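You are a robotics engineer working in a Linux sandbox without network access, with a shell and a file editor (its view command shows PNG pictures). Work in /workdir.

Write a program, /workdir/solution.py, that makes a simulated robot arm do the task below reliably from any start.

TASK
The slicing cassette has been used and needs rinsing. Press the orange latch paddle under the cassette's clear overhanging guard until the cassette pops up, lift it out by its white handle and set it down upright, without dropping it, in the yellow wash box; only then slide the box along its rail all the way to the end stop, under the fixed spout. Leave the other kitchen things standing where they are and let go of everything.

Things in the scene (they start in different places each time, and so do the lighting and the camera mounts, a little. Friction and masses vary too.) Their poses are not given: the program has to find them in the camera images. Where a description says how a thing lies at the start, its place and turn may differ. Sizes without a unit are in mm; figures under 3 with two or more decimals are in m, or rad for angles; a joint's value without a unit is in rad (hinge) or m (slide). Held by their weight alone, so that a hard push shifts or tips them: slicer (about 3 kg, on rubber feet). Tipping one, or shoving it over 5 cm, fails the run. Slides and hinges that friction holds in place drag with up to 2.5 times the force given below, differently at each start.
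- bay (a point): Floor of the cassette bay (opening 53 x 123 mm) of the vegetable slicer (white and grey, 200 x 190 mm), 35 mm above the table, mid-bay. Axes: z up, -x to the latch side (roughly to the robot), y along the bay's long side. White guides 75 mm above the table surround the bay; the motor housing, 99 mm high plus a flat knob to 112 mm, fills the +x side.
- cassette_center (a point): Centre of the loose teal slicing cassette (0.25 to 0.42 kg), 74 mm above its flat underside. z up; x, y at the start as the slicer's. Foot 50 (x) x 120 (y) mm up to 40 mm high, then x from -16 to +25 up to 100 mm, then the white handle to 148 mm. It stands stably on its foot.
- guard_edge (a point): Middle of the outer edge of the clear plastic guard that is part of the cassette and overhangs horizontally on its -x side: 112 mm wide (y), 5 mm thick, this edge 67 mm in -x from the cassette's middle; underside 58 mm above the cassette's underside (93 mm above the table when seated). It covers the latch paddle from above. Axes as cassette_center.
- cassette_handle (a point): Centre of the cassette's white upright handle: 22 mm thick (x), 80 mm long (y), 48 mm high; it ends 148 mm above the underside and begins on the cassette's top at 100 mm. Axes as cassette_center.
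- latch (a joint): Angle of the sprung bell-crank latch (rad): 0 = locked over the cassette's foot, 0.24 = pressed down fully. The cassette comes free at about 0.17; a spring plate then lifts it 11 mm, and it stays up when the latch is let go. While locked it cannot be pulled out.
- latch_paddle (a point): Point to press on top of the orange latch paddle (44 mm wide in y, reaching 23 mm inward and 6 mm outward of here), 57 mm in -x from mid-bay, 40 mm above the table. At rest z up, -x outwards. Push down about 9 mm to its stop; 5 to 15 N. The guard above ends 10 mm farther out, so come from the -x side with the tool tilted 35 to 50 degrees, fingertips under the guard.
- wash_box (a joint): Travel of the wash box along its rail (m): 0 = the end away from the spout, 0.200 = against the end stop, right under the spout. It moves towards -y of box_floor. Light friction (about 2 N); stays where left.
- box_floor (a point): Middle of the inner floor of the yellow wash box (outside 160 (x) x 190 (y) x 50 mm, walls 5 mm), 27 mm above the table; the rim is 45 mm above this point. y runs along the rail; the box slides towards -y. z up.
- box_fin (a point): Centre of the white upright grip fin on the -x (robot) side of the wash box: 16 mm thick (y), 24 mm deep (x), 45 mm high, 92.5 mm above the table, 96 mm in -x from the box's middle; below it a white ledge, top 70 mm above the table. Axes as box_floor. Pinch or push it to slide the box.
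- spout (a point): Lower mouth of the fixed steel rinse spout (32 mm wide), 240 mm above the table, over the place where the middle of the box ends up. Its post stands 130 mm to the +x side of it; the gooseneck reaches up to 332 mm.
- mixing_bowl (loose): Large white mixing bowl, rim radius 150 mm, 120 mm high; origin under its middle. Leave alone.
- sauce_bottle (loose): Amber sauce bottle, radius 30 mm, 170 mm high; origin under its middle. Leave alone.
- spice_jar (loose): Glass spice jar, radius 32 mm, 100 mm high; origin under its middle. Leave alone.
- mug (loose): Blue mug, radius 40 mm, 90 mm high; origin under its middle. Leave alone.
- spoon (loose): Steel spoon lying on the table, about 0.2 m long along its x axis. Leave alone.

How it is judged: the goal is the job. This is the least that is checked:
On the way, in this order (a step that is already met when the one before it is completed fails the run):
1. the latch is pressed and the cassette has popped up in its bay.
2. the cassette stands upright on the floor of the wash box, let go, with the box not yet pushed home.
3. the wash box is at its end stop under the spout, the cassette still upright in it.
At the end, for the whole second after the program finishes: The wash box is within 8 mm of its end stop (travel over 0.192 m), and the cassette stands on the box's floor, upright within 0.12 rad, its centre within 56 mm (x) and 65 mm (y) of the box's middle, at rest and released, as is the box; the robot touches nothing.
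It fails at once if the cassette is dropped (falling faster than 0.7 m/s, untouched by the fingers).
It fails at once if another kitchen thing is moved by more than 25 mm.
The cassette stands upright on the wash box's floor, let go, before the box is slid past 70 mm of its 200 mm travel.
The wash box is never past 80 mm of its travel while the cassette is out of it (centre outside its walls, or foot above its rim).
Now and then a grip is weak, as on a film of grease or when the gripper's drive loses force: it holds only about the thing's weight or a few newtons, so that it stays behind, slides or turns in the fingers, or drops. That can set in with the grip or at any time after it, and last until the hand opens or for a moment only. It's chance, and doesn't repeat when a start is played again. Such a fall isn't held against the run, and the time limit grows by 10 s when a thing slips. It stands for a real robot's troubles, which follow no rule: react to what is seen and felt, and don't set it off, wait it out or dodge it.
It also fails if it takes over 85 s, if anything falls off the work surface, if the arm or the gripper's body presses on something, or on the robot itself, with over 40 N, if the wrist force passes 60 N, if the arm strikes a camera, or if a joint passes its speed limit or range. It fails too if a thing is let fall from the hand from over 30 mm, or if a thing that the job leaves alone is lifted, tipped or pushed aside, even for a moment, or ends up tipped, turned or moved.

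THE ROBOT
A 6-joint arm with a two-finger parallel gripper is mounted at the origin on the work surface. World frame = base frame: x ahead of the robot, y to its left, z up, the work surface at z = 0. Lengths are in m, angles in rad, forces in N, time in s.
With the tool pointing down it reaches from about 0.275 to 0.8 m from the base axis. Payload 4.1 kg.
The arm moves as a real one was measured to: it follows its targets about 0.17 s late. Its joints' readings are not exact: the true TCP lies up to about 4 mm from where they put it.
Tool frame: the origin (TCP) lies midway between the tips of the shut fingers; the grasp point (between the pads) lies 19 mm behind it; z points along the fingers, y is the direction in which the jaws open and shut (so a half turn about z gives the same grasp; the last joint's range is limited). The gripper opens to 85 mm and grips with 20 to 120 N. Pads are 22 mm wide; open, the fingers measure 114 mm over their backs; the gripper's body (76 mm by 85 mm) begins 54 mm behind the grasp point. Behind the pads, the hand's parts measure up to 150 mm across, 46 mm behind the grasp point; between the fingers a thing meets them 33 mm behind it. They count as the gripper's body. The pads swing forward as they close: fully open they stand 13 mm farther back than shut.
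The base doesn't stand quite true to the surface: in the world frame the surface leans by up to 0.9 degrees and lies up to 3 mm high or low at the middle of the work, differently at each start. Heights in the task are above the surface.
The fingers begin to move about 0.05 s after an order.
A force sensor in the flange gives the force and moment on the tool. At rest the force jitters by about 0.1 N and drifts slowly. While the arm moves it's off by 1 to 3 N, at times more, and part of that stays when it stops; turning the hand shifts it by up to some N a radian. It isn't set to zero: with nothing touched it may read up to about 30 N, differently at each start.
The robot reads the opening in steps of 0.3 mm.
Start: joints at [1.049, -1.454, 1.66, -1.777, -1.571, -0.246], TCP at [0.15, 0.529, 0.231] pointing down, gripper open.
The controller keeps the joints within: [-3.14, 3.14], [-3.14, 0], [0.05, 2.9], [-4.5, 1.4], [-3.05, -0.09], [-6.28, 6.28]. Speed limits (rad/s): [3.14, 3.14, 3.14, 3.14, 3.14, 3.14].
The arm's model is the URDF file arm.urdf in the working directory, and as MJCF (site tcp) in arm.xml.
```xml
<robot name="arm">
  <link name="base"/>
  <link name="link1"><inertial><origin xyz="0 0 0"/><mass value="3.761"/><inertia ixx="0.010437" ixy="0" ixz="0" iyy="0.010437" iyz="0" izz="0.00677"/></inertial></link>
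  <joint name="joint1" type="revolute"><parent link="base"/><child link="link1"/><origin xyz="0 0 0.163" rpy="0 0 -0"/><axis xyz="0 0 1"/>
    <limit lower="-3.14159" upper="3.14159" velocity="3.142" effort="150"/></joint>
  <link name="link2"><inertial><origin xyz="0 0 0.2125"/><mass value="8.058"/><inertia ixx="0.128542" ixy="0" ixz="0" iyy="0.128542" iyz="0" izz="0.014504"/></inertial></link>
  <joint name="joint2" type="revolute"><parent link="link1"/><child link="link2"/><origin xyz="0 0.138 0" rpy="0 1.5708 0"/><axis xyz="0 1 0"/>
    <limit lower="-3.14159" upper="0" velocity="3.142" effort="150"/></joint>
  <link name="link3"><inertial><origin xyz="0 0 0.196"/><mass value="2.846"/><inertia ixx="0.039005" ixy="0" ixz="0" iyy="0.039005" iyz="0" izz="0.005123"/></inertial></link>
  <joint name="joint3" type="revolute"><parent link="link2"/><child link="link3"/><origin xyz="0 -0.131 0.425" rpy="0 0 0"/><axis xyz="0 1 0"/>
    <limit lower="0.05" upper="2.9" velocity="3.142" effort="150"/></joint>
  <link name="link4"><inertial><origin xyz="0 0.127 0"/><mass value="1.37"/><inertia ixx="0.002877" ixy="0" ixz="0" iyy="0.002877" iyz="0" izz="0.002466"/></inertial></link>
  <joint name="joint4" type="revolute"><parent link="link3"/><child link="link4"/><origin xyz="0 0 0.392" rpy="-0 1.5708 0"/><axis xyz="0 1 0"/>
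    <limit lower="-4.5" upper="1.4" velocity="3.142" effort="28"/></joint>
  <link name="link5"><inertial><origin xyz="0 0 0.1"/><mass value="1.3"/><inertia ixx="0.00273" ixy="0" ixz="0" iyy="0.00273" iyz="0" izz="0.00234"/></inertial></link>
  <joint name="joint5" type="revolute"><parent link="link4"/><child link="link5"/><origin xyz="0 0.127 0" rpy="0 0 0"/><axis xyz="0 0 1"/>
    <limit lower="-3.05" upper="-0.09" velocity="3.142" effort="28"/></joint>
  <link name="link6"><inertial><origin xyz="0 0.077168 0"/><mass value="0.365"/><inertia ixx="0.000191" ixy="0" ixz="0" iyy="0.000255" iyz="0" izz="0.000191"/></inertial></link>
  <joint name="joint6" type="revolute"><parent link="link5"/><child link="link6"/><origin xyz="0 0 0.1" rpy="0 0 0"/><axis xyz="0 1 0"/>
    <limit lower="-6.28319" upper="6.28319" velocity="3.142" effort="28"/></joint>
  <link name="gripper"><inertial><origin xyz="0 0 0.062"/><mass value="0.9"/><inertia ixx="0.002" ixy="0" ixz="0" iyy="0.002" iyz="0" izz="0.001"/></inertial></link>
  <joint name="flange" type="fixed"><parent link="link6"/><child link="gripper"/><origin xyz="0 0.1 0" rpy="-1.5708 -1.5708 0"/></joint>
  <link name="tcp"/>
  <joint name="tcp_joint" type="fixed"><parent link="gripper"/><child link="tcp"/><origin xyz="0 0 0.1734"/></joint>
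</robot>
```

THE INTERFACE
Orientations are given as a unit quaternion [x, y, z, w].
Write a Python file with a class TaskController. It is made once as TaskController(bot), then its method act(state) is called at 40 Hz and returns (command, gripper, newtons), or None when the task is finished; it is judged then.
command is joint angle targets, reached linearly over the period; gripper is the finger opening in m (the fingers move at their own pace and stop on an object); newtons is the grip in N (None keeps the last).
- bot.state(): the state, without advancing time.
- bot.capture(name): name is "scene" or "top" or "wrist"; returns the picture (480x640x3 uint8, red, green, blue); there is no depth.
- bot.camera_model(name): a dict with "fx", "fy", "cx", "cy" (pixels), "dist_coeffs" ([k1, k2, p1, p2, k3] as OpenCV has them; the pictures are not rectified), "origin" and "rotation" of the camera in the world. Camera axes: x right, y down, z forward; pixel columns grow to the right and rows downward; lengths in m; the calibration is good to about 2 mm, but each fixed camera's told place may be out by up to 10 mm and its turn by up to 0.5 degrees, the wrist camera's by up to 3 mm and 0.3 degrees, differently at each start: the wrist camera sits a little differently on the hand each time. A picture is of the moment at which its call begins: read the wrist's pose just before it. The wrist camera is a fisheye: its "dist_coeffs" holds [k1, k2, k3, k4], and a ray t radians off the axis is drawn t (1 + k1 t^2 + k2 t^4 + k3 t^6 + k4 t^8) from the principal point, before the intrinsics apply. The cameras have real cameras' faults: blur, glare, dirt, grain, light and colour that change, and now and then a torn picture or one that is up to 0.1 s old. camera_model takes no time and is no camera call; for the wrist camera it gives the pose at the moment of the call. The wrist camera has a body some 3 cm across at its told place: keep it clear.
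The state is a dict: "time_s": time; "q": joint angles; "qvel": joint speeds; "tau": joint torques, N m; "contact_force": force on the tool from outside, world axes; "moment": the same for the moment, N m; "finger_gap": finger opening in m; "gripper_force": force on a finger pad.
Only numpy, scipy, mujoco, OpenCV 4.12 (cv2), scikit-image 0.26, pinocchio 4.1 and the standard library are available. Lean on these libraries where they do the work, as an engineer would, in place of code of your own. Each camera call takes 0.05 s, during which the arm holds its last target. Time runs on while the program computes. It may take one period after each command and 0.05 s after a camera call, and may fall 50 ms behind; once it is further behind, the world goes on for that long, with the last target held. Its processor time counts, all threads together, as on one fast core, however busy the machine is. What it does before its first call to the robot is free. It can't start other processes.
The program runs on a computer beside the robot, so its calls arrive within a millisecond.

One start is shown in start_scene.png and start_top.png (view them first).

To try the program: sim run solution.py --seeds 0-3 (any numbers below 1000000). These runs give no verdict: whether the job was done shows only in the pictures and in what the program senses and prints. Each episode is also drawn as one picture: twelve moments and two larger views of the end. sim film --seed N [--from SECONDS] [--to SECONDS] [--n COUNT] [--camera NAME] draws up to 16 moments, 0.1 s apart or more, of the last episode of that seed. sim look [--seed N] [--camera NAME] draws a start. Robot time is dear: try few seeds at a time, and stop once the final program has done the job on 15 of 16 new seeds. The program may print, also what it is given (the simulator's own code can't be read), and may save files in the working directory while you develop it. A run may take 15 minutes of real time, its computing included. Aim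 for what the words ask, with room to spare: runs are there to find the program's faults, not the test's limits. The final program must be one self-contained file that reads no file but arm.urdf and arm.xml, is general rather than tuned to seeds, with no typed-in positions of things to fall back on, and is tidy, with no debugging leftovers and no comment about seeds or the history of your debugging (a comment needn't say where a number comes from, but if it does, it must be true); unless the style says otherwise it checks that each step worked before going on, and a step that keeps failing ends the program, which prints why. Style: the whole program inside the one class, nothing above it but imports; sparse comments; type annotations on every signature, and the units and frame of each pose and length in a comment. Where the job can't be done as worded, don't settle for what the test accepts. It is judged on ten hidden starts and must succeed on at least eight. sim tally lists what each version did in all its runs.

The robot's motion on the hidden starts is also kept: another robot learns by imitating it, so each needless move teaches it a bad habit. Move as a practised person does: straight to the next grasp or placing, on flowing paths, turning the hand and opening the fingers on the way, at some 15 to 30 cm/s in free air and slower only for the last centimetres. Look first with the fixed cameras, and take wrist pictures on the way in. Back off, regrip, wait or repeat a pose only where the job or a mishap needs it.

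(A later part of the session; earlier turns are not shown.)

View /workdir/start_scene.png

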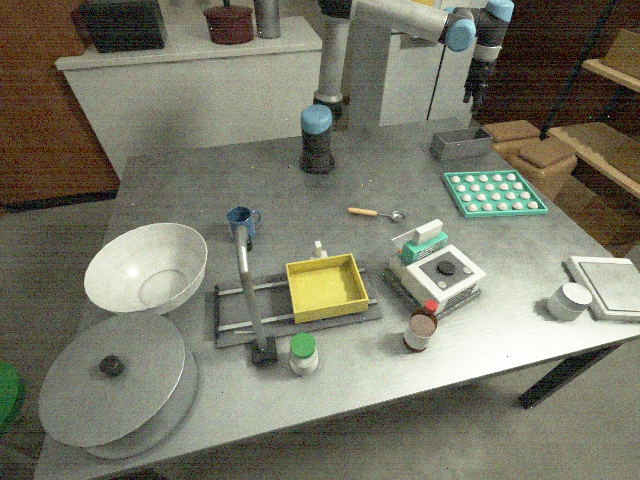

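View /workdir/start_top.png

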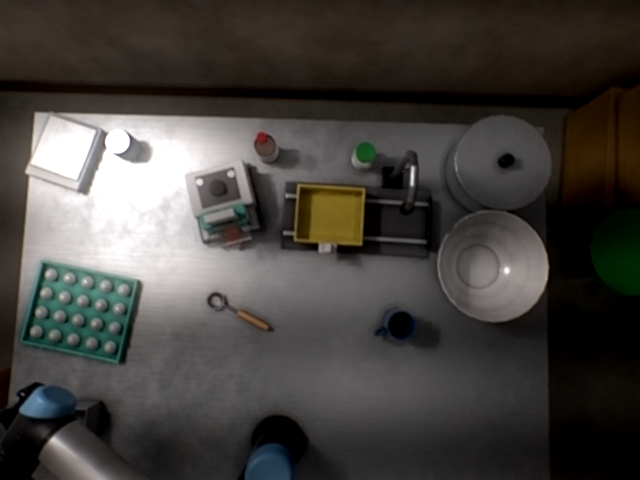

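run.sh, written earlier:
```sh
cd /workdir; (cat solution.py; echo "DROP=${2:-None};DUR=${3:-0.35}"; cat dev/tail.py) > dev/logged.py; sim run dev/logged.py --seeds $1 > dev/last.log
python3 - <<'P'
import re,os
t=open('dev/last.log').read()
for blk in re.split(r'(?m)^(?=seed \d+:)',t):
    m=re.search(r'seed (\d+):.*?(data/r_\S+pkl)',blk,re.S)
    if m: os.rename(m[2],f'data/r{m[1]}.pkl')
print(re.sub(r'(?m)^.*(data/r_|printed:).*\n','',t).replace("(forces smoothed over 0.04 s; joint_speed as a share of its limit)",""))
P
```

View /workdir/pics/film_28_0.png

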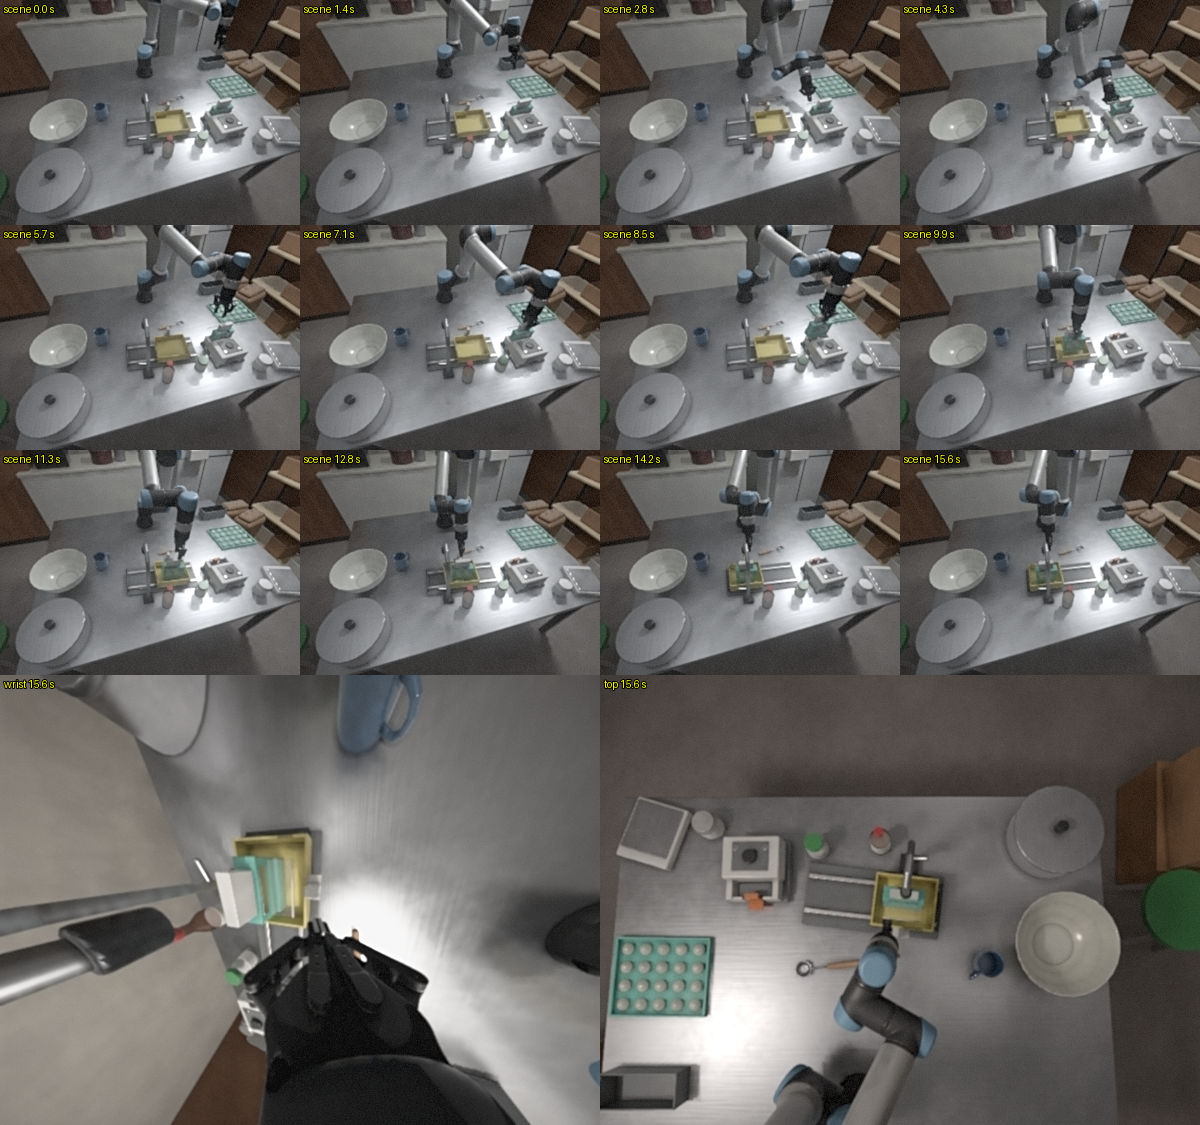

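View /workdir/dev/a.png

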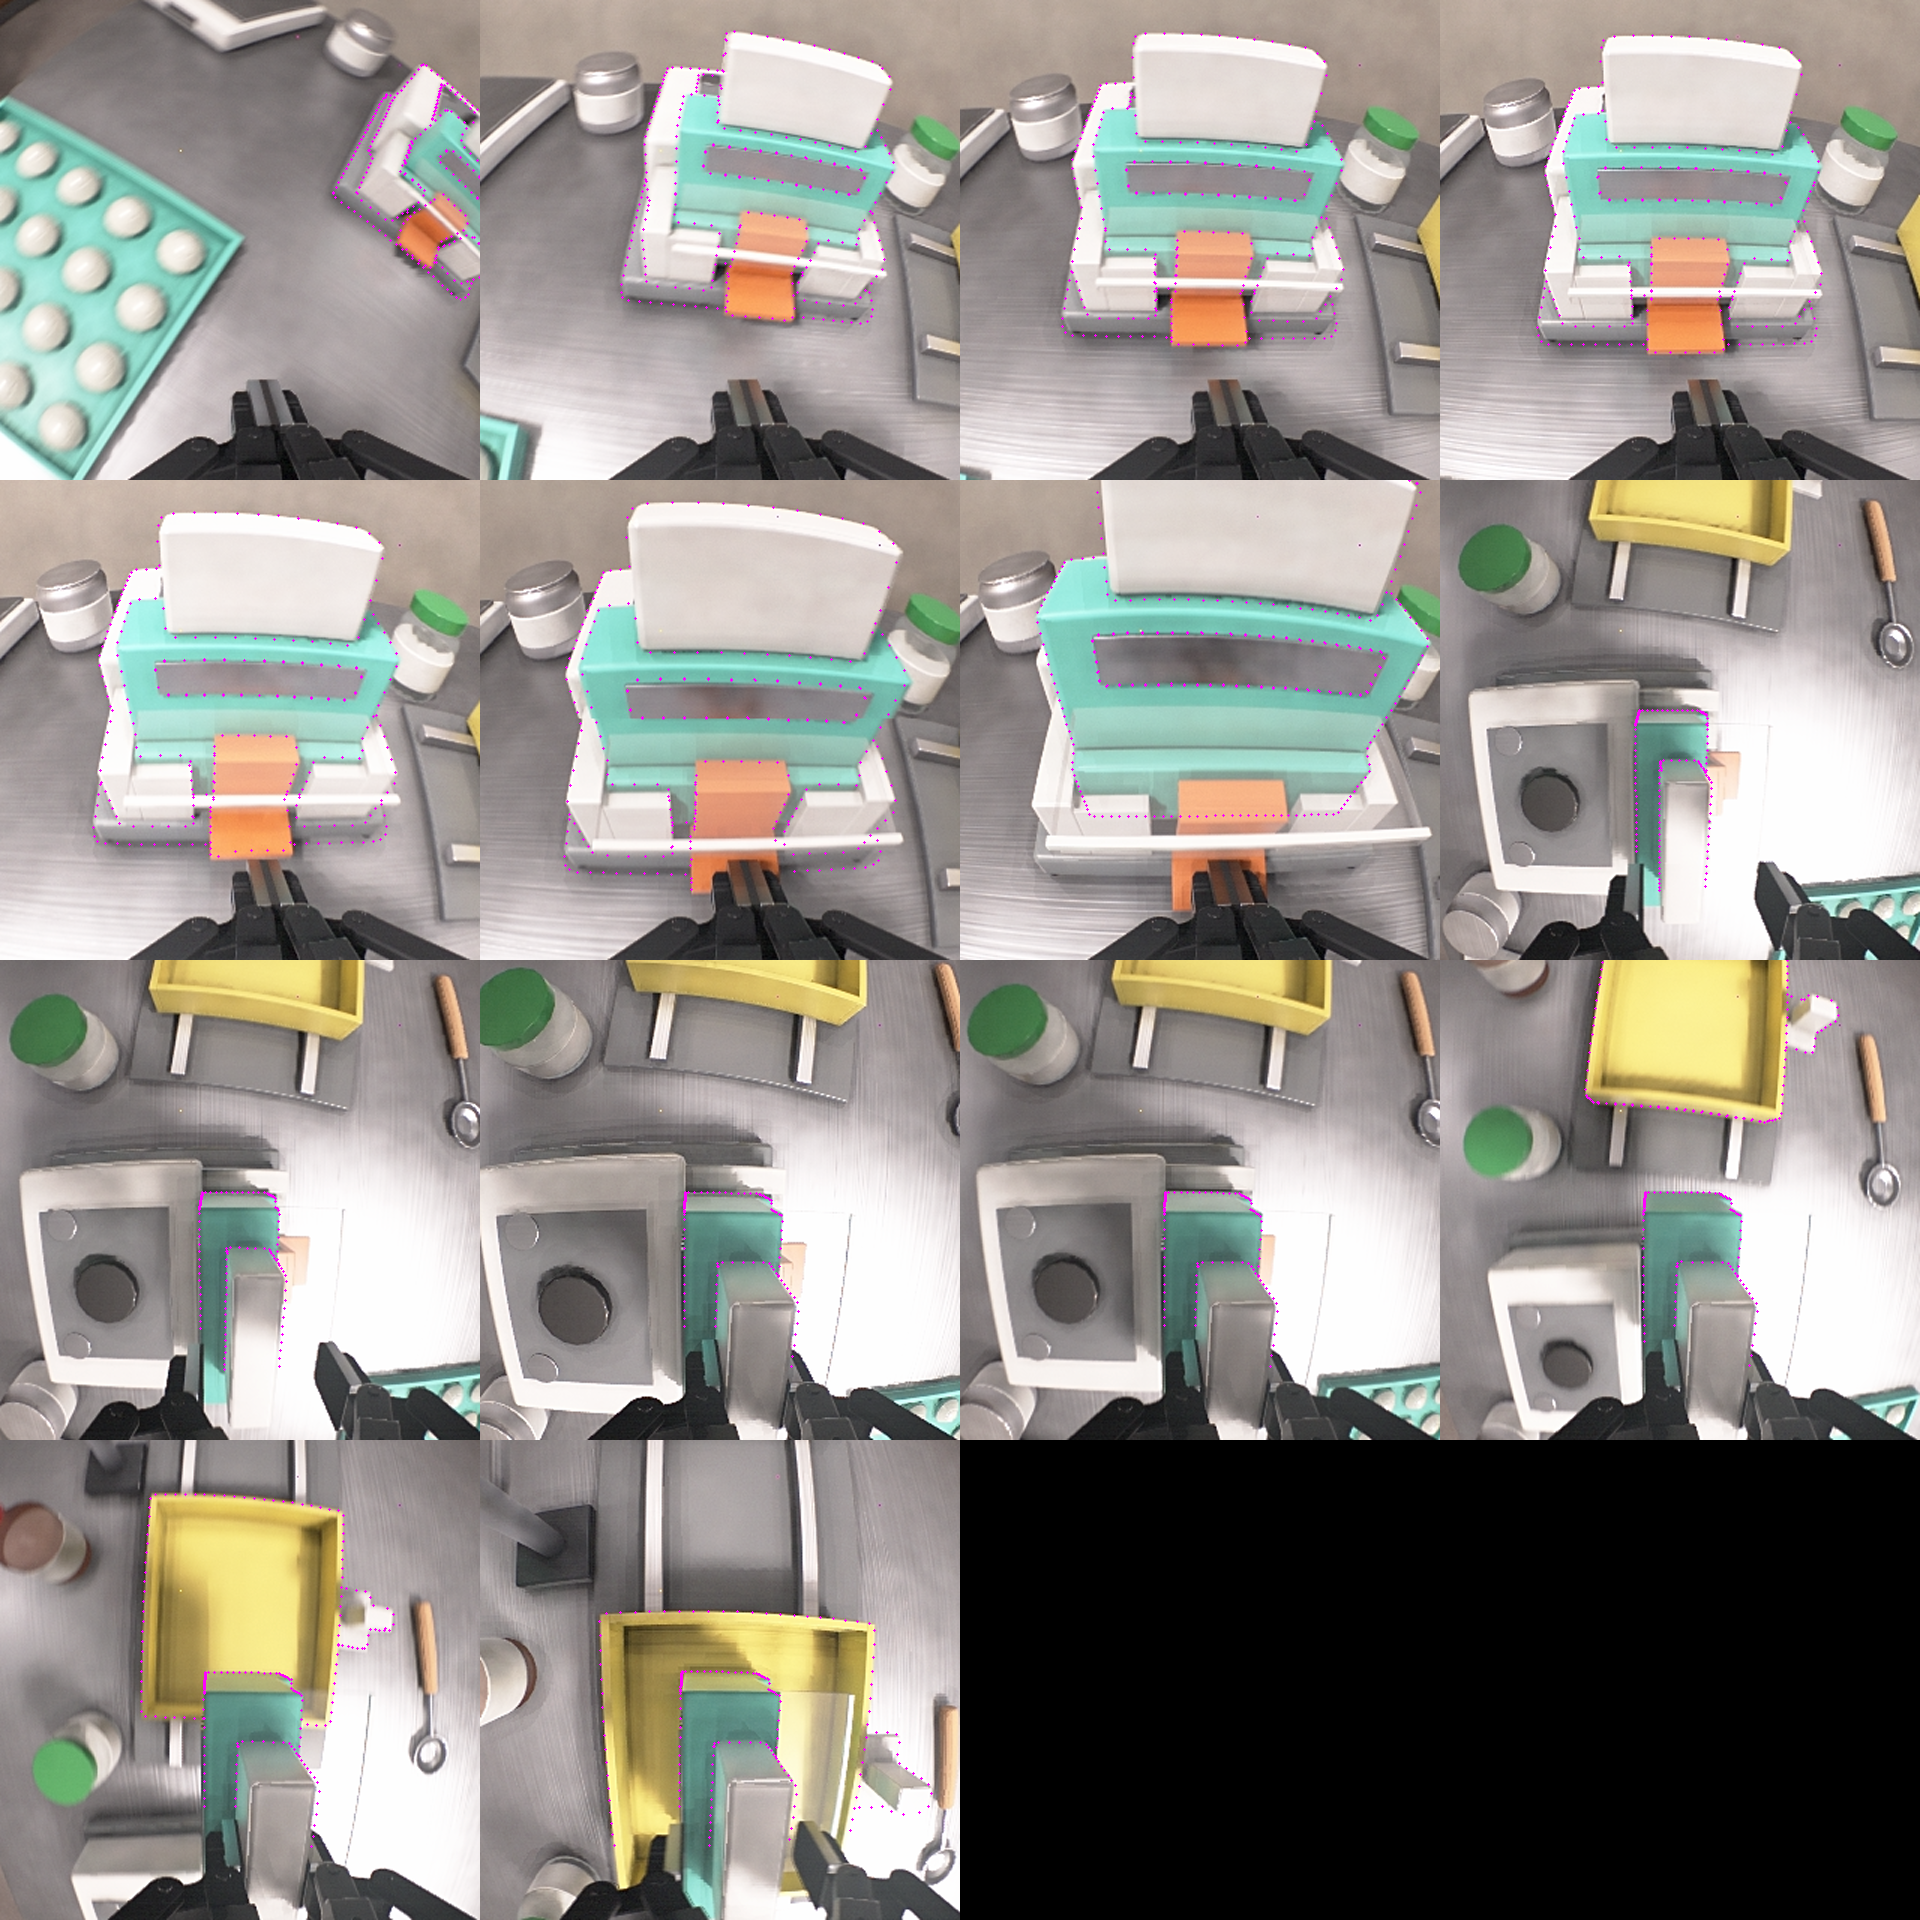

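```bash
cd /workdir; cat > dev/job.txt <<'E'
    # ---- the job ----

    def job(self) -> Generator:
        yield from self.survey()
        for _ in range(self.TRIES + 1):
            if self.in_bay() and not self.popped():
                yield from self.unlatch()
            grip, stand = self.plan_grip()
            if (yield from self.grasp(grip)) and (yield from self.lift()):
                yield from self.carry(stand)
            yield from self.release(grip)
            if self.in_box():
                yield from self.slide()
                return
            print("The cassette is not standing in the box; taking it again.")
        raise self.Failure("the cassette could not be stood in the wash box")

    def survey(self) -> Generator:
        """Find the slicer, the box, the rail and the tall things near them with the fixed cameras."""
        for _ in range(2 * self.TRIES):
            views = [self.look("top"), self.look("scene")]
            slicers = self.locate(views, self.loaded_shape, (self.TEAL, self.ORANGE), (-0.025, 0, 0.075))
            boxes = self.locate(views, self.box_shape, (self.YELLOW,), (0, 0, 0.05))
            if slicers and boxes:
                self.slicer = self.middle([pose for _, pose in slicers])
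                self.cassette = self.slicer @ self.pose((0, 0, self.BAY_FLOOR))
                self.box = self.middle([pose for _, pose in boxes])
                self.way = self.way_left(boxes)
                self.bottle = self.find_lid(boxes[0][0], self.RED, 0.165)
                self.jar = self.find_lid(boxes[0][0], self.GREEN, 0.095)
                return
            yield
        raise self.Failure("the fixed cameras do not show the slicer and the wash box")

    def unlatch(self) -> Generator:
        """Press the paddle with the shut fingertips until the cassette is seen to have risen."""
        def tip(x: float, z: float) -> np.ndarray:
            """Tool pose with the TCP at x, z (m, slicer frame), leaning back to pass under the guard."""
            return self.slicer @ self.hand((x, 0, z), lean=0.85)

        self.opening = 0.0
        for attempt in range(self.TRIES):
            sightings: list[np.ndarray] = []
            self.go(tip(-0.105, 0.075))
            for remaining in (0.9, 0.55, 0.35):
                yield from self.wait(remaining)
                yield from self.sight_slicer(sightings)
                self.correct(tip(-0.105, 0.075))
            if not sightings:
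                continue
            self.go(tip(-0.051, 0.053), 0.9)
            for remaining in (0.6, 0.35):
                yield from self.wait(remaining)
                yield from self.sight_slicer(sightings)
                self.correct(tip(-0.051, 0.053))
            yield from self.wait(0.08)

            zero = self.resting_force()
            self.go(tip(-0.053, 0.035 - 0.002 * attempt), 0.9, steady=True)
            while self.remaining() > -self.LAG and np.linalg.norm(self.forces[-1] - zero) < 22 + 5 * attempt:
                yield
            self.halt()
            self.go(tip(-0.058, 0.052), 0.3)
            yield from self.wait(0.15)
            self.go(tip(-0.11, 0.065), 0.5)
            for _ in range(self.TRIES):
                view = yield from self.glance()
                halfway = self.slicer @ self.pose((0, 0, self.BAY_FLOOR + self.POP / 2))
                self.cassette, share = self.fit(view, self.cassette_shape, halfway,
                                                (0.002, 0.002, 0.006, 0.01, 0.02, 0.01), self.fixtures())
                if share > self.SEEN and self.popped():
                    yield from self.wait(0.3)
                    self.go(self.cassette @ self.hand((-0.085, 0, 0.168), spin=np.pi / 2), 1.3)
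                    yield from self.wait(0.45)
                    return
        raise self.Failure("the cassette was not seen to pop up")

    def sight_slicer(self, sightings: list[np.ndarray]) -> Generator:
        """Update the slicer's pose from a wrist picture; the median outvotes a stale or torn one."""
        view = yield from self.glance()
        doubt = 0.006 if sightings else 0.01
        pose, share = self.fit(view, self.loaded_shape, self.slicer, (doubt, doubt, 0.005, 0.008, 0.008, 0.02))
        if share > self.SEEN:
            sightings.append(pose)
            self.slicer = self.middle(sightings[-4:])

    def grasp(self, grip: np.ndarray) -> Generator:
        """Take the handle at `grip` (tool pose, m, cassette frame); return whether it is held firmly."""
        width = self.handle_width(grip)
        self.opening = min(width + self.FINGER_ROOM, self.WIDEST)
        offset = self.difference(np.linalg.inv(self.cassette @ grip) @ self.goal, np.eye(4))
        if np.linalg.norm(offset[:2]) > 0.012 or np.linalg.norm(offset[3:]) > 0.2:
            self.go(self.cassette @ grip @ self.pose((0, 0, -self.STANDOFF)))
            yield from self.wait(0.15)
        seconds = self.go(self.cassette @ grip, 0.75 if self.in_bay() else 2.0)
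        sightings = [self.cassette]
        for part in (0.8, 0.6, 0.4):
            if not (yield from self.wait(part * seconds, 12)):
                return False
            view = yield from self.glance()
            pose, share = self.fit(view, self.cassette_shape, self.cassette,
                                   (0.003, 0.003, 0.003, 0.008, 0.008, 0.015), self.fixtures())
            if share > self.SEEN:
                sightings.append(pose)
                self.cassette = self.middle(sightings[-3:])
                self.correct(self.cassette @ grip)
        if not (yield from self.wait(-0.05, 12)):
            return False
        self.opening = 0.0
        while self.remaining() > -0.8 and self.state["gripper_force"] < 0.8 * self.GRIP_FORCE:
            yield
        self.held = np.linalg.inv(grip)
        return abs(self.state["finger_gap"] - width) < 0.006 and self.state["gripper_force"] > self.GRIP_FORCE / 2

    def lift(self) -> Generator:
        """Raise the cassette to carrying height; put it back and return False if it does not follow."""
        rest, taken = self.cassette, self.held
        up = self.slicer[:3, 2]
        self.go(self.pose((self.carry_height() - self.goal[2, 3]) * up) @ self.goal, 0.8 if self.in_bay() else 1.6)
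        while self.tool_pose(self.state["q"])[2, 3] < (rest @ np.linalg.inv(taken))[2, 3] + 0.011:
            if self.remaining() < 0 or not (yield from self.wait(self.remaining() - 0.01, 22)):
                break
        if not self.strokes:
            return False
        yield from self.sight_held()
        if np.linalg.norm(self.transform(self.held @ np.linalg.inv(taken), (0, 0, 0))) > 0.007:
            self.halt()
            yield from self.wait(-self.LAG)
            yield from self.sight_held()
            yield from self.set_down(rest)
            return False
        return (yield from self.wait(0.2, 22)) and self.holding()

    def carry(self, stand: np.ndarray) -> Generator:
        """Take the cassette to `stand` (its pose, m, box frame), stopping if it leaves the fingers."""
        above = self.box @ stand @ np.linalg.inv(self.held)
        above[2, 3] = self.goal[2, 3]
        self.go(above)
        sightings = [self.box]
        for remaining in (1.1, 0.8, 0.5):
            while self.remaining() > remaining and self.holding():
                yield
            if not self.holding():
                return
            view = yield from self.sight_held()
            pose, share = self.fit(view, self.box_shape, self.box, (0.008, 0.008, 0.004, 0.008, 0.008, 0.015),
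                                   [(self.cassette_shape, self.cassette)])
            if share > self.SEEN:
                sightings.append(pose)
                self.box = self.middle(sightings[-3:])
        yield from self.set_down(self.box @ stand)

    def sight_held(self) -> Generator:
        """Measure how the cassette has slid or turned between the pads; return the picture."""
        view = yield from self.glance()
        pose, share = self.fit(view, self.cassette_shape, view.tool @ self.held,
                               (0.002, 0.004, 0.01, 0.04, 0.01, 0.005), self.fixtures())
        if share > self.SEEN:
            self.held = np.linalg.inv(view.tool) @ pose
        self.cassette = view.tool @ self.held
        return view

    def set_down(self, rest: np.ndarray) -> Generator:
        """Lower the cassette to a world pose (m) until it is felt to stand."""
        near = rest @ self.pose((0, 0, 0.008)) @ np.linalg.inv(self.held)
        drop = self.goal[2, 3] - near[2, 3]
        if drop > 0 and self.holding():
            self.go(near, 0.3 + drop / 0.14)
            while self.remaining() > 0.12 and self.holding():
                yield
            if self.holding():
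                yield from self.feel(-rest[:3, 2], 0.016, 6)
        self.cassette = rest

    def release(self, grip: np.ndarray) -> Generator:
        """Let go of `grip` (tool pose, m, cassette frame) and find out where the cassette is."""
        lost = not self.holding()
        self.halt()
        self.opening = min(self.handle_width(grip) + self.FINGER_ROOM, self.WIDEST)
        yield from self.wait(-0.5 if lost else -0.15)
        for _ in range(self.TRIES):
            view = yield from self.glance()
            guesses = (self.cassette, self.slicer @ self.pose((0, 0, self.BAY_FLOOR + self.POP)))
            fits = [self.fit(view, self.cassette_shape, guess, (0.004, 0.004, 0.006, 0.03, 0.03, 0.03), self.fixtures())
                    for guess in guesses]
            pose, share = max(fits, key=lambda fit: fit[1])
            if share > self.SEEN:
                self.cassette = pose
                if self.in_box() or (self.in_bay() and self.popped()):
                    return
        yield from self.look_around()

    def withdraw(self, height: float) -> Generator:
        """Back the open fingers off the handle, and up until the TCP is `height` m above the table."""
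        clear = self.goal @ self.pose((0, 0, -self.STANDOFF))
        self.go(clear)
        yield from self.wait(0.15)
        if clear[2, 3] < height - 0.01:
            self.go(self.pose((0, 0, height - clear[2, 3])) @ clear)
            yield from self.wait(0.15)

    def look_around(self) -> Generator:
        """Find a fallen cassette from two places above where the hand lost it."""
        spot = self.goal[:3, 3] * (1, 1, 0)
        x, y, _ = self.transform(np.linalg.inv(self.box), spot)
        yield from self.withdraw(0.26)
        for attempt in range(self.TRIES):
            views = []
            for side in (0.04, -0.1)[::(-1) ** attempt]:
                self.go(self.box @ self.hand((x + side, y + 0.07 + 0.03 * attempt, 0.27), spin=np.pi / 2))
                yield from self.wait(-2 * self.LAG)
                views.append(self.look("wrist"))
            self.sight_box(views[-1], 0.02)
            pose, share = self.fit_fallen(views, spot)
            if share > self.SEEN:
                self.cassette = pose
                return
        raise self.Failure("the cassette is lost from sight")

    def slide(self) -> Generator:
        """Push the box's fin with the side of the shut fingers until the end stop is felt."""
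        def beside_fin(y: float, z: float) -> np.ndarray:
            """Tool pose with the TCP at y, z (m, box frame), leaning away from the spout."""
            return self.box @ self.hand((-0.096, y, z), lean=0.25, spin=np.pi / 2)

        touch = 0.019  # m, box frame: y of the TCP when the fingers meet the fin
        view = self.look("wrist")
        if self.sight_box(view, 0.004):
            self.way = self.way_left([(view, self.box)])
        yield from self.withdraw(0.195)
        for _ in range(self.TRIES):
            self.go(beside_fin(touch + 0.016, 0.19))
            yield from self.wait(0.4)
            self.opening = 0.0
            yield from self.wait(0.3)
            self.go(beside_fin(touch + 0.012, 0.094), 0.7)
            yield from self.wait(0.2)
            self.go(beside_fin(touch - max(self.way, 0) + 0.022, 0.094), 0.4 + abs(self.way) / 0.16)
            yield from self.wait(0.1)
            stopped = yield from self.feel(-self.box[:3, 1], 0.04, 8)
            pushed = touch - self.transform(np.linalg.inv(self.box), self.goal[:3, 3])[1]
            shift = self.pose(-pushed * self.box[:3, 1])
            self.box, self.cassette, self.way = shift @ self.box, shift @ self.cassette, self.way - pushed
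            print("WAY", pushed, self.way)
            self.go(beside_fin(touch + 0.018, 0.094), 0.35)
            yield from self.wait(0.2)
            self.go(beside_fin(touch + 0.02, 0.14), 0.5)
            yield from self.wait(-0.05)
            yield from self.confirm_standing()
            if stopped and self.way < 0.018:
                print("Done: the cassette stands in the wash box under the spout.")
                return
        raise self.Failure("the wash box does not reach its end stop")

    def sight_box(self, view: SimpleNamespace, doubt: float) -> bool:
        """Update the box, which may be `doubt` m off along its rail; return whether it was seen."""
        pose, share = self.fit(view, self.box_shape, self.box, (0.004, doubt, 0.003, 0.005, 0.005, 0.01),
                               [(self.cassette_shape, self.cassette)])
        if share > self.SEEN:
            self.way += self.transform(np.linalg.inv(self.box), pose[:3, 3])[1]
            self.box = pose
        return share > self.SEEN

    def confirm_standing(self) -> Generator:
        for _ in range(2 * self.TRIES):
            view = yield from self.glance()
            self.sight_box(view, 0.008)
            pose, share = self.fit(view, self.cassette_shape, self.cassette,
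                                   (0.004, 0.008, 0.003, 0.02, 0.02, 0.04), self.fixtures())
            if share > self.SEEN:
                self.cassette = pose
                if self.in_box():
                    return
        raise self.Failure("the cassette is not seen standing in the box after the push")

    # ---- judging and planning ----

    def fixtures(self) -> list[tuple]:
        """(shape, world pose) of the things that can hide the cassette."""
        return [(self.slicer_shape, self.slicer), (self.box_shape, self.box)]

    def holding(self) -> bool:
        return self.state["finger_gap"] > 0.015

    def in_bay(self) -> bool:
        local = np.linalg.inv(self.slicer) @ self.cassette  # m, slicer frame
        return local[2, 2] > np.cos(0.12) and np.all(np.abs(local[:3, 3] - (0, 0, 0.042)) < 0.014)

    def popped(self) -> bool:
        return (np.linalg.inv(self.slicer) @ self.cassette)[2, 3] > self.BAY_FLOOR + self.POP / 2

    def in_box(self) -> bool:
        local = np.linalg.inv(self.box) @ self.cassette  # m, box frame
        off_middle = np.abs(local[:3, 3] - (0, 0, self.BOX_FLOOR))
        return local[2, 2] > np.cos(0.09) and np.all(off_middle < (0.052, 0.06, 0.009))

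    @staticmethod
    def handle_width(grip: np.ndarray) -> float:
        """Size (m) of the handle between the jaws of `grip` (tool pose, cassette frame)."""
        return float(np.abs(grip[:2, 1]) @ (0.022, 0.08))

    def carry_height(self) -> float:
        """World z (m) of the TCP that takes the foot over the slicer, and over the bottle if it is near."""
        route = np.linspace(self.cassette[:2, 3], self.box[:2, 3])
        near = np.linalg.norm(route - self.bottle[:2, 3], axis=1).min() < (0.1 if self.in_bay() else 0.16)
        return self.slicer[2, 3] + self.GRIP_HEIGHT + (0.195 if near else 0.12)

    def plan_grip(self) -> tuple[np.ndarray, np.ndarray]:
        """The tool's pose in the cassette frame, and the cassette's final pose in the box frame (m)."""
        if self.in_bay():
            return self.hand((0, 0, self.GRIP_HEIGHT), spin=np.pi / 2), self.pose((0.008, 0.005, self.BOX_FLOOR))
        options = []
        for quarter, lean, flip, yaw in product(range(4), np.radians(range(0, 76, 15)), (0, np.pi), range(4)):
            pads = self.pose(turn=(0, 0, quarter * np.pi / 2)) @ self.hand((0, 0, 0.128), lean, flip)
            outward = 0.022 * np.sin(lean) * (quarter % 2)
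            grip = self.pose(-outward * pads[:3, 2] * (1, 1, 0)) @ pads @ self.pose((0, 0, 0.012 - outward / 2))
            stand = self.pose((0.008, 0.005, self.BOX_FLOOR), (0, 0, yaw * np.pi / 2))
            pick, put = self.cassette @ grip, self.box @ stand @ grip
            turning = sum(np.linalg.norm(self.difference(pose, self.goal)[3:]) for pose in (pick, put))
            cost = pick[2, 2] + put[2, 2] + 0.1 * turning + 20 * self.handle_width(grip) + 0.1 * (yaw % 2)
            if pick[2, 2] < -0.4:
                options.append((cost, grip, stand))
        for _, grip, stand in sorted(options, key=lambda option: option[0]):
            if self.reachable(grip, (self.cassette, self.box @ stand)):
                return grip, stand
        raise self.Failure("the cassette lies where its handle cannot be reached")

    def reachable(self, grip: np.ndarray, places: Sequence[np.ndarray]) -> bool:
        """Whether the arm has room for `grip` (m, cassette frame) at these world poses of the cassette."""
        hand = self.shape(self.hand_blocks(min(self.handle_width(grip) + self.FINGER_ROOM, self.WIDEST)))
        obstacles = [*self.fixtures(), (self.spout_shape, self.box @ self.pose((0, -self.way, 0))),
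                     (self.bottle_shape, self.bottle), (self.jar_shape, self.jar)]
        joints = self.joints
        for place, back in product(places, (self.STANDOFF, 0)):
            start, goal = self.tool_pose(joints), place @ grip @ self.pose((0, 0, -back))
            for part in np.linspace(0.2, 1, 5):
                joints = self.solve(self.stepped(start, part * self.difference(goal, start)), joints)
                if np.abs(joints - self.model.jnt_range.T).min() < 0.3:
                    return False
            if np.abs(self.difference(goal, self.tool_pose(joints))).max() > 0.002:
                return False
            arm = np.linspace(self.data.xpos[3:-1], self.data.xpos[4:], 6).reshape(-1, 3)
            for points, room in ((self.transform(goal, hand.points), 0.004), (arm, 0.065)):
                if self.clearance(points, [*obstacles, (self.guard_shape, place)]) < room:
                    return False
        return True

    def clearance(self, points: np.ndarray, bodies: Sequence[tuple]) -> float:
        """Least distance (m) from world points to the table and to (shape, world pose) bodies."""
        least = points[:, 2].min() - self.box[2, 3]
        for shape, pose in bodies:
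            local = self.transform(np.linalg.inv(pose), points)[:, None]
            least = min(least, np.linalg.norm(local - np.clip(local, shape.low, shape.high), axis=2).min())
        return least

E
cat > dev/more.txt <<'E'

    def find_lid(self, view: SimpleNamespace, colour: int, height: float) -> np.ndarray:
        """World pose (m), on the table, of the thing near the box with a coloured lid `height` m up."""
        tint = cv2.GaussianBlur(self.tint(view, colour) * np.abs(view.image[..., 1]), (0, 0), 2)
        for row, column in peak_local_max(tint, min_distance=8, num_peaks=30):
            point = self.on_level(view, (column, row), height) * (1, 1, 0)
            if np.linalg.norm(point - self.box[:3, 3]) < 0.45 and np.linalg.norm(point - self.slicer[:3, 3]) > 0.12:
                return self.pose(point)
        return self.pose((0, 0, -1))  # not seen: under the table, where it obstructs nothing

    def fit_fallen(self, views: Sequence[SimpleNamespace], spot: np.ndarray) -> tuple[np.ndarray, float]:
        """As `fit`, for a cassette lying any way up near a world point (m)."""
        grid = np.mgrid[20:620:4, 20:460:4].reshape(2, -1).T
        samples, centres = [], []
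        for view in views:
            eye, rays = view.frame[:3, 3], self.rays(view, grid)
            teal = self.tint(view, self.TEAL)[grid[:, 1], grid[:, 0]]
            ground = eye + rays * (0.06 - eye[2]) / np.minimum(rays[:, 2:], -0.01)
            mine = (teal > 0.5) & (np.linalg.norm(ground - spot, axis=1) < 0.19)
            if mine.sum() < 20:
                return self.cassette, 0.0
            centres.append(np.median(ground[mine], axis=0))
            near = np.linalg.norm(ground - centres[-1], axis=1) < 0.12
            hidden = self.cast(view, rays[near], [*self.fixtures(), *view.hand])[0]
            samples.append((view, rays[near], hidden + 0.003, (teal[near] - 0.4) / (0.6 * mine.sum() * len(views))))

        def mismatch(pose: np.ndarray) -> float:
            total = 10 * max(self.box[2, 3] - self.transform(pose, self.cassette_shape.points)[:, 2].min(), 0)
            for view, rays, hidden, reward in samples:
                depth, colour = self.cast(view, rays, [(self.cassette_shape, pose)])
                total -= reward[(colour == self.TEAL) & (depth < hidden)].sum()
            return total

        def settle(turn: np.ndarray) -> np.ndarray:
            start, foot = self.pose(np.mean(centres, axis=0), turn), self.pose((0, 0, -0.05))
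            simplex = np.vstack([np.zeros(6), np.diag([0.02] * 3 + [0.5] * 3)])
            best = minimize(lambda step: mismatch(self.stepped(start, step) @ foot), simplex[0],
                            method="Nelder-Mead", options={"initial_simplex": simplex, "maxfev": 160})
            return self.stepped(start, best.x) @ foot

        fits = []
        for pose in sorted(map(settle, Rotation.create_group("O").as_rotvec()), key=mismatch)[:12]:
            shares = []
            for view, doubt in zip(2 * list(views), (0.006, 0.004, 0.002, 0.002)):
                pose, share = self.fit(view, self.cassette_shape, pose, [doubt] * 3 + [15 * doubt] * 3, self.fixtures())
                shares.append(share)
            fits.append((pose, float(np.mean(shares[-2:]))))
        return max(fits, key=lambda fit: fit[1] - mismatch(fit[0]))
E
python3 - <<'E'
s=open('solution.py').read()
s=s[:s.index("    # ---- the job")]+open('dev/job.txt').read()+s[s.index("    # ---- motion"):]+open('dev/more.txt').read()
def rep(a,b):
    global s
    assert s.count(a)==1,a
    s=s.replace(a,b)
rep("from scipy.spatial","from scipy.optimize import minimize\nfrom scipy.spatial")
rep("RED, UNKNOWN = range(8)","RED, GREEN, UNKNOWN = range(9)")
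rep("[200, 40, 45], ","[200, 40, 45], [40, 160, 70], ")
rep("""            (49, 61, -95, 320, 20, 21, WHITE)]
""","""            (49, 61, -95, 320, 20, 21, WHITE)]
    # Room to keep free: rail frame, cassette frame, and on the table under the bottle and the jar.
    SPOUT = [(-25, 155, -25, 25, 230, 340, GREY), (105, 155, -25, 25, 0, 340, GREY)]
    GUARD = [(-67, -16, -56, 56, 58, 63, UNKNOWN)]
    BOTTLE = [(-42, 42, -42, 42, 0, 178, RED)]
    JAR = [(-42, 42, -42, 42, 0, 108, GREEN)]
""")
rep("""    OPEN = 0.05  # m between the pads
""","""    STANDOFF = 0.06  # m, tool frame, back along z from a grip
    FINGER_ROOM, WIDEST = 0.028, 0.085  # m of finger opening
    SEEN = 0.4  # share of a shape's edges that must be found in a picture
""")
rep("""        self.slicer = self.cassette = self.box = self.rail = np.eye(4)
""","""        self.spout_shape, self.guard_shape = self.shape(self.SPOUT), self.shape(self.GUARD)
        self.bottle_shape, self.jar_shape = self.shape(self.BOTTLE), self.shape(self.JAR)
        self.slicer = self.cassette = self.box = self.bottle = self.jar = np.eye(4)  # m, world frame
        self.held = np.eye(4)  # m, the cassette in the tool frame
        self.way = 0.0  # m, box frame, along -y to the end stop
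""")
rep("""        self.forces: deque""","""        self.finish = 0.0
        self.forces: deque""")
rep("""    def wait(self, remaining: float = 0.0) -> Generator:
        while self.remaining() > remaining:
            yield
""","""    def wait(self, remaining: float, newtons: float = np.inf) -> Generator:
        \"\"\"Move on until `remaining` s are left; halt and return False on a bump above `newtons`.\"\"\"
        while self.remaining() > remaining:
            yield
            if np.linalg.norm(self.forces[-1] - self.resting_force()) > newtons:
                self.halt()
                return False
        return True
""")
rep("""    def target(self""","""    def correct(self, goal: np.ndarray) -> None:
        \"\"\"Bend the running strokes so that they end at a new world pose (m).\"\"\"
        self.go(goal, max(self.remaining(), 0.2))

    def target(self""")
a=s.index("    def hand_shape");b=s.index("    def project")
s=s[:a]+'''    def hand_blocks(self, gap: float) -> list[tuple]:
        """Fingers, linkage, body and camera as blocks (mm, tool frame), the pads `gap` m apart."""
        pad = 500 * gap
        blocks = [(-11, 11, pad, pad + 14.5, -50, 0), (-11, 11, -pad - 14.5, -pad, -50, 0),
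                  (-18, 18, -72, 72, -110, -50), (-38, 38, -43, 43, -170, -73), (60, 106, -46, 0, -165, -119)]
        return [(*block, self.DARK) for block in blocks]

'''+s[b:]
rep('self.hand_shape(state["finger_gap"])','self.shape(self.hand_blocks(state["finger_gap"]), 0.1)')
rep("        self.left = ways[np.argmax(votes)]\n","")
rep("0.12, 0.205, 0.001","0.12, 0.22, 0.001")
open('solution.py','w').write(s)
E
bash dev/run.sh 1-4; for s in 1 2 3 4; do python3 dev/show.py $s f | grep wrist;echo; done
```

```text
seed 1: stopped at 0.10 s: the program stopped with an error, or used up its computing time (0.1 s)
  peaks : {'wrist_N': 0.01, 'joint_speed': 0.0}
    Traceback (most recent call last):
      File "/workdir/dev/logged.py", line 857, in act
        r=super().act(st)
      File "/workdir/dev/logged.py", line 95, in act
        ahead = next(self.script) or 0.0
                ~~~~^^^^^^^^^^^^^
      File "/workdir/dev/logged.py", line 108, in job
        yield from self.survey()
      File "/workdir/dev/logged.py", line 132, in survey
        self.way = self.way_left(boxes)
                   ~~~~~~~~~~~~~^^^^^^^
      File "/workdir/dev/logged.py", line 785, in way_left
        strength = self.edge_strength(view, self.project(view, self.transform(box, slid))[0],
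      File "/workdir/dev/logged.py", line 678, in edge_strength
        strips = cv2.remap(view.image, grid, None, cv2.INTER_LINEAR, borderMode=cv2.BORDER_REPLICATE)
    cv2.error: OpenCV(4.12.0) /io/opencv/modules/imgproc/src/imgwarp.cpp:1713: error: (-215:Assertion failed) dst.cols < SHRT_MAX && dst.rows < SHRT_MAX && src.cols < SHRT_MAX && src.rows < SHRT_MAX in function 'remap'
seed 2: stopped at 0.10 s: the program stopped with an error, or used up its computing time (0.1 s)
  peaks : {'wrist_N': 0.01, 'joint_speed': 0.0}
    Traceback (most recent call last):
      File "/workdir/dev/logged.py", line 857, in act
        r=super().act(st)
      File "/workdir/dev/logged.py", line 95, in act
        ahead = next(self.script) or 0.0
                ~~~~^^^^^^^^^^^^^
      File "/workdir/dev/logged.py", line 108, in job
        yield from self.survey()
      File "/workdir/dev/logged.py", line 132, in survey
        self.way = self.way_left(boxes)
                   ~~~~~~~~~~~~~^^^^^^^
      File "/workdir/dev/logged.py", line 785, in way_left
        strength = self.edge_strength(view, self.project(view, self.transform(box, slid))[0],
      File "/workdir/dev/logged.py", line 678, in edge_strength
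        strips = cv2.remap(view.image, grid, None, cv2.INTER_LINEAR, borderMode=cv2.BORDER_REPLICATE)
    cv2.error: OpenCV(4.12.0) /io/opencv/modules/imgproc/src/imgwarp.cpp:1713: error: (-215:Assertion failed) dst.cols < SHRT_MAX && dst.rows < SHRT_MAX && src.cols < SHRT_MAX && src.rows < SHRT_MAX in function 'remap'
seed 3: stopped at 0.10 s: the program stopped with an error, or used up its computing time (0.1 s)
  peaks : {'wrist_N': 0.01, 'joint_speed': 0.0}
    Traceback (most recent call last):
      File "/workdir/dev/logged.py", line 857, in act
        r=super().act(st)
      File "/workdir/dev/logged.py", line 95, in act
        ahead = next(self.script) or 0.0
                ~~~~^^^^^^^^^^^^^
      File "/workdir/dev/logged.py", line 108, in job
        yield from self.survey()
      File "/workdir/dev/logged.py", line 132, in survey
        self.way = self.way_left(boxes)
                   ~~~~~~~~~~~~~^^^^^^^
      File "/workdir/dev/logged.py", line 785, in way_left
        strength = self.edge_strength(view, self.project(view, self.transform(box, slid))[0],
      File "/workdir/dev/logged.py", line 678, in edge_strength
        strips = cv2.remap(view.image, grid, None, cv2.INTER_LINEAR, borderMode=cv2.BORDER_REPLICATE)
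    cv2.error: OpenCV(4.12.0) /io/opencv/modules/imgproc/src/imgwarp.cpp:1713: error: (-215:Assertion failed) dst.cols < SHRT_MAX && dst.rows < SHRT_MAX && src.cols < SHRT_MAX && src.rows < SHRT_MAX in function 'remap'
seed 4: stopped at 0.10 s: the program stopped with an error, or used up its computing time (0.1 s)
  peaks : {'wrist_N': 0.02, 'joint_speed': 0.0}
    Traceback (most recent call last):
      File "/workdir/dev/logged.py", line 857, in act
        r=super().act(st)
      File "/workdir/dev/logged.py", line 95, in act
        ahead = next(self.script) or 0.0
                ~~~~^^^^^^^^^^^^^
      File "/workdir/dev/logged.py", line 108, in job
        yield from self.survey()
      File "/workdir/dev/logged.py", line 132, in survey
        self.way = self.way_left(boxes)
                   ~~~~~~~~~~~~~^^^^^^^
      File "/workdir/dev/logged.py", line 785, in way_left
        strength = self.edge_strength(view, self.project(view, self.transform(box, slid))[0],
      File "/workdir/dev/logged.py", line 678, in edge_strength
        strips = cv2.remap(view.image, grid, None, cv2.INTER_LINEAR, borderMode=cv2.BORDER_REPLICATE)
    cv2.error: OpenCV(4.12.0) /io/opencv/modules/imgproc/src/imgwarp.cpp:1713: error: (-215:Assertion failed) dst.cols < SHRT_MAX && dst.rows < SHRT_MAX && src.cols < SHRT_MAX && src.rows < SHRT_MAX in function 'remap'
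4 run





Traceback (most recent call last):
  File "/workdir/dev/show.py", line 2, in <module>
    d=pickle.load(open(f'data/r{sys.argv[1]}.pkl','rb'));v=T(Fake(load(0)));mode=sys.argv[2]
                  ~~~~^^^^^^^^^^^^^^^^^^^^^^^^^^^^^^^^^
FileNotFoundError: [Errno 2] No such file or directory: 'data/r1.pkl'
Traceback (most recent call last):
  File "/workdir/dev/show.py", line 2, in <module>
    d=pickle.load(open(f'data/r{sys.argv[1]}.pkl','rb'));v=T(Fake(load(0)));mode=sys.argv[2]
                  ~~~~^^^^^^^^^^^^^^^^^^^^^^^^^^^^^^^^^
FileNotFoundError: [Errno 2] No such file or directory: 'data/r2.pkl'
Traceback (most recent call last):
  File "/workdir/dev/show.py", line 2, in <module>
    d=pickle.load(open(f'data/r{sys.argv[1]}.pkl','rb'));v=T(Fake(load(0)));mode=sys.argv[2]
                  ~~~~^^^^^^^^^^^^^^^^^^^^^^^^^^^^^^^^^
FileNotFoundError: [Errno 2] No such file or directory: 'data/r3.pkl'
Traceback (most recent call last):
  File "/workdir/dev/show.py", line 2, in <module>
    d=pickle.load(open(f'data/r{sys.argv[1]}.pkl','rb'));v=T(Fake(load(0)));mode=sys.argv[2]
                  ~~~~^^^^^^^^^^^^^^^^^^^^^^^^^^^^^^^^^
FileNotFoundError: [Errno 2] No such file or directory: 'data/r4.pkl'
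```

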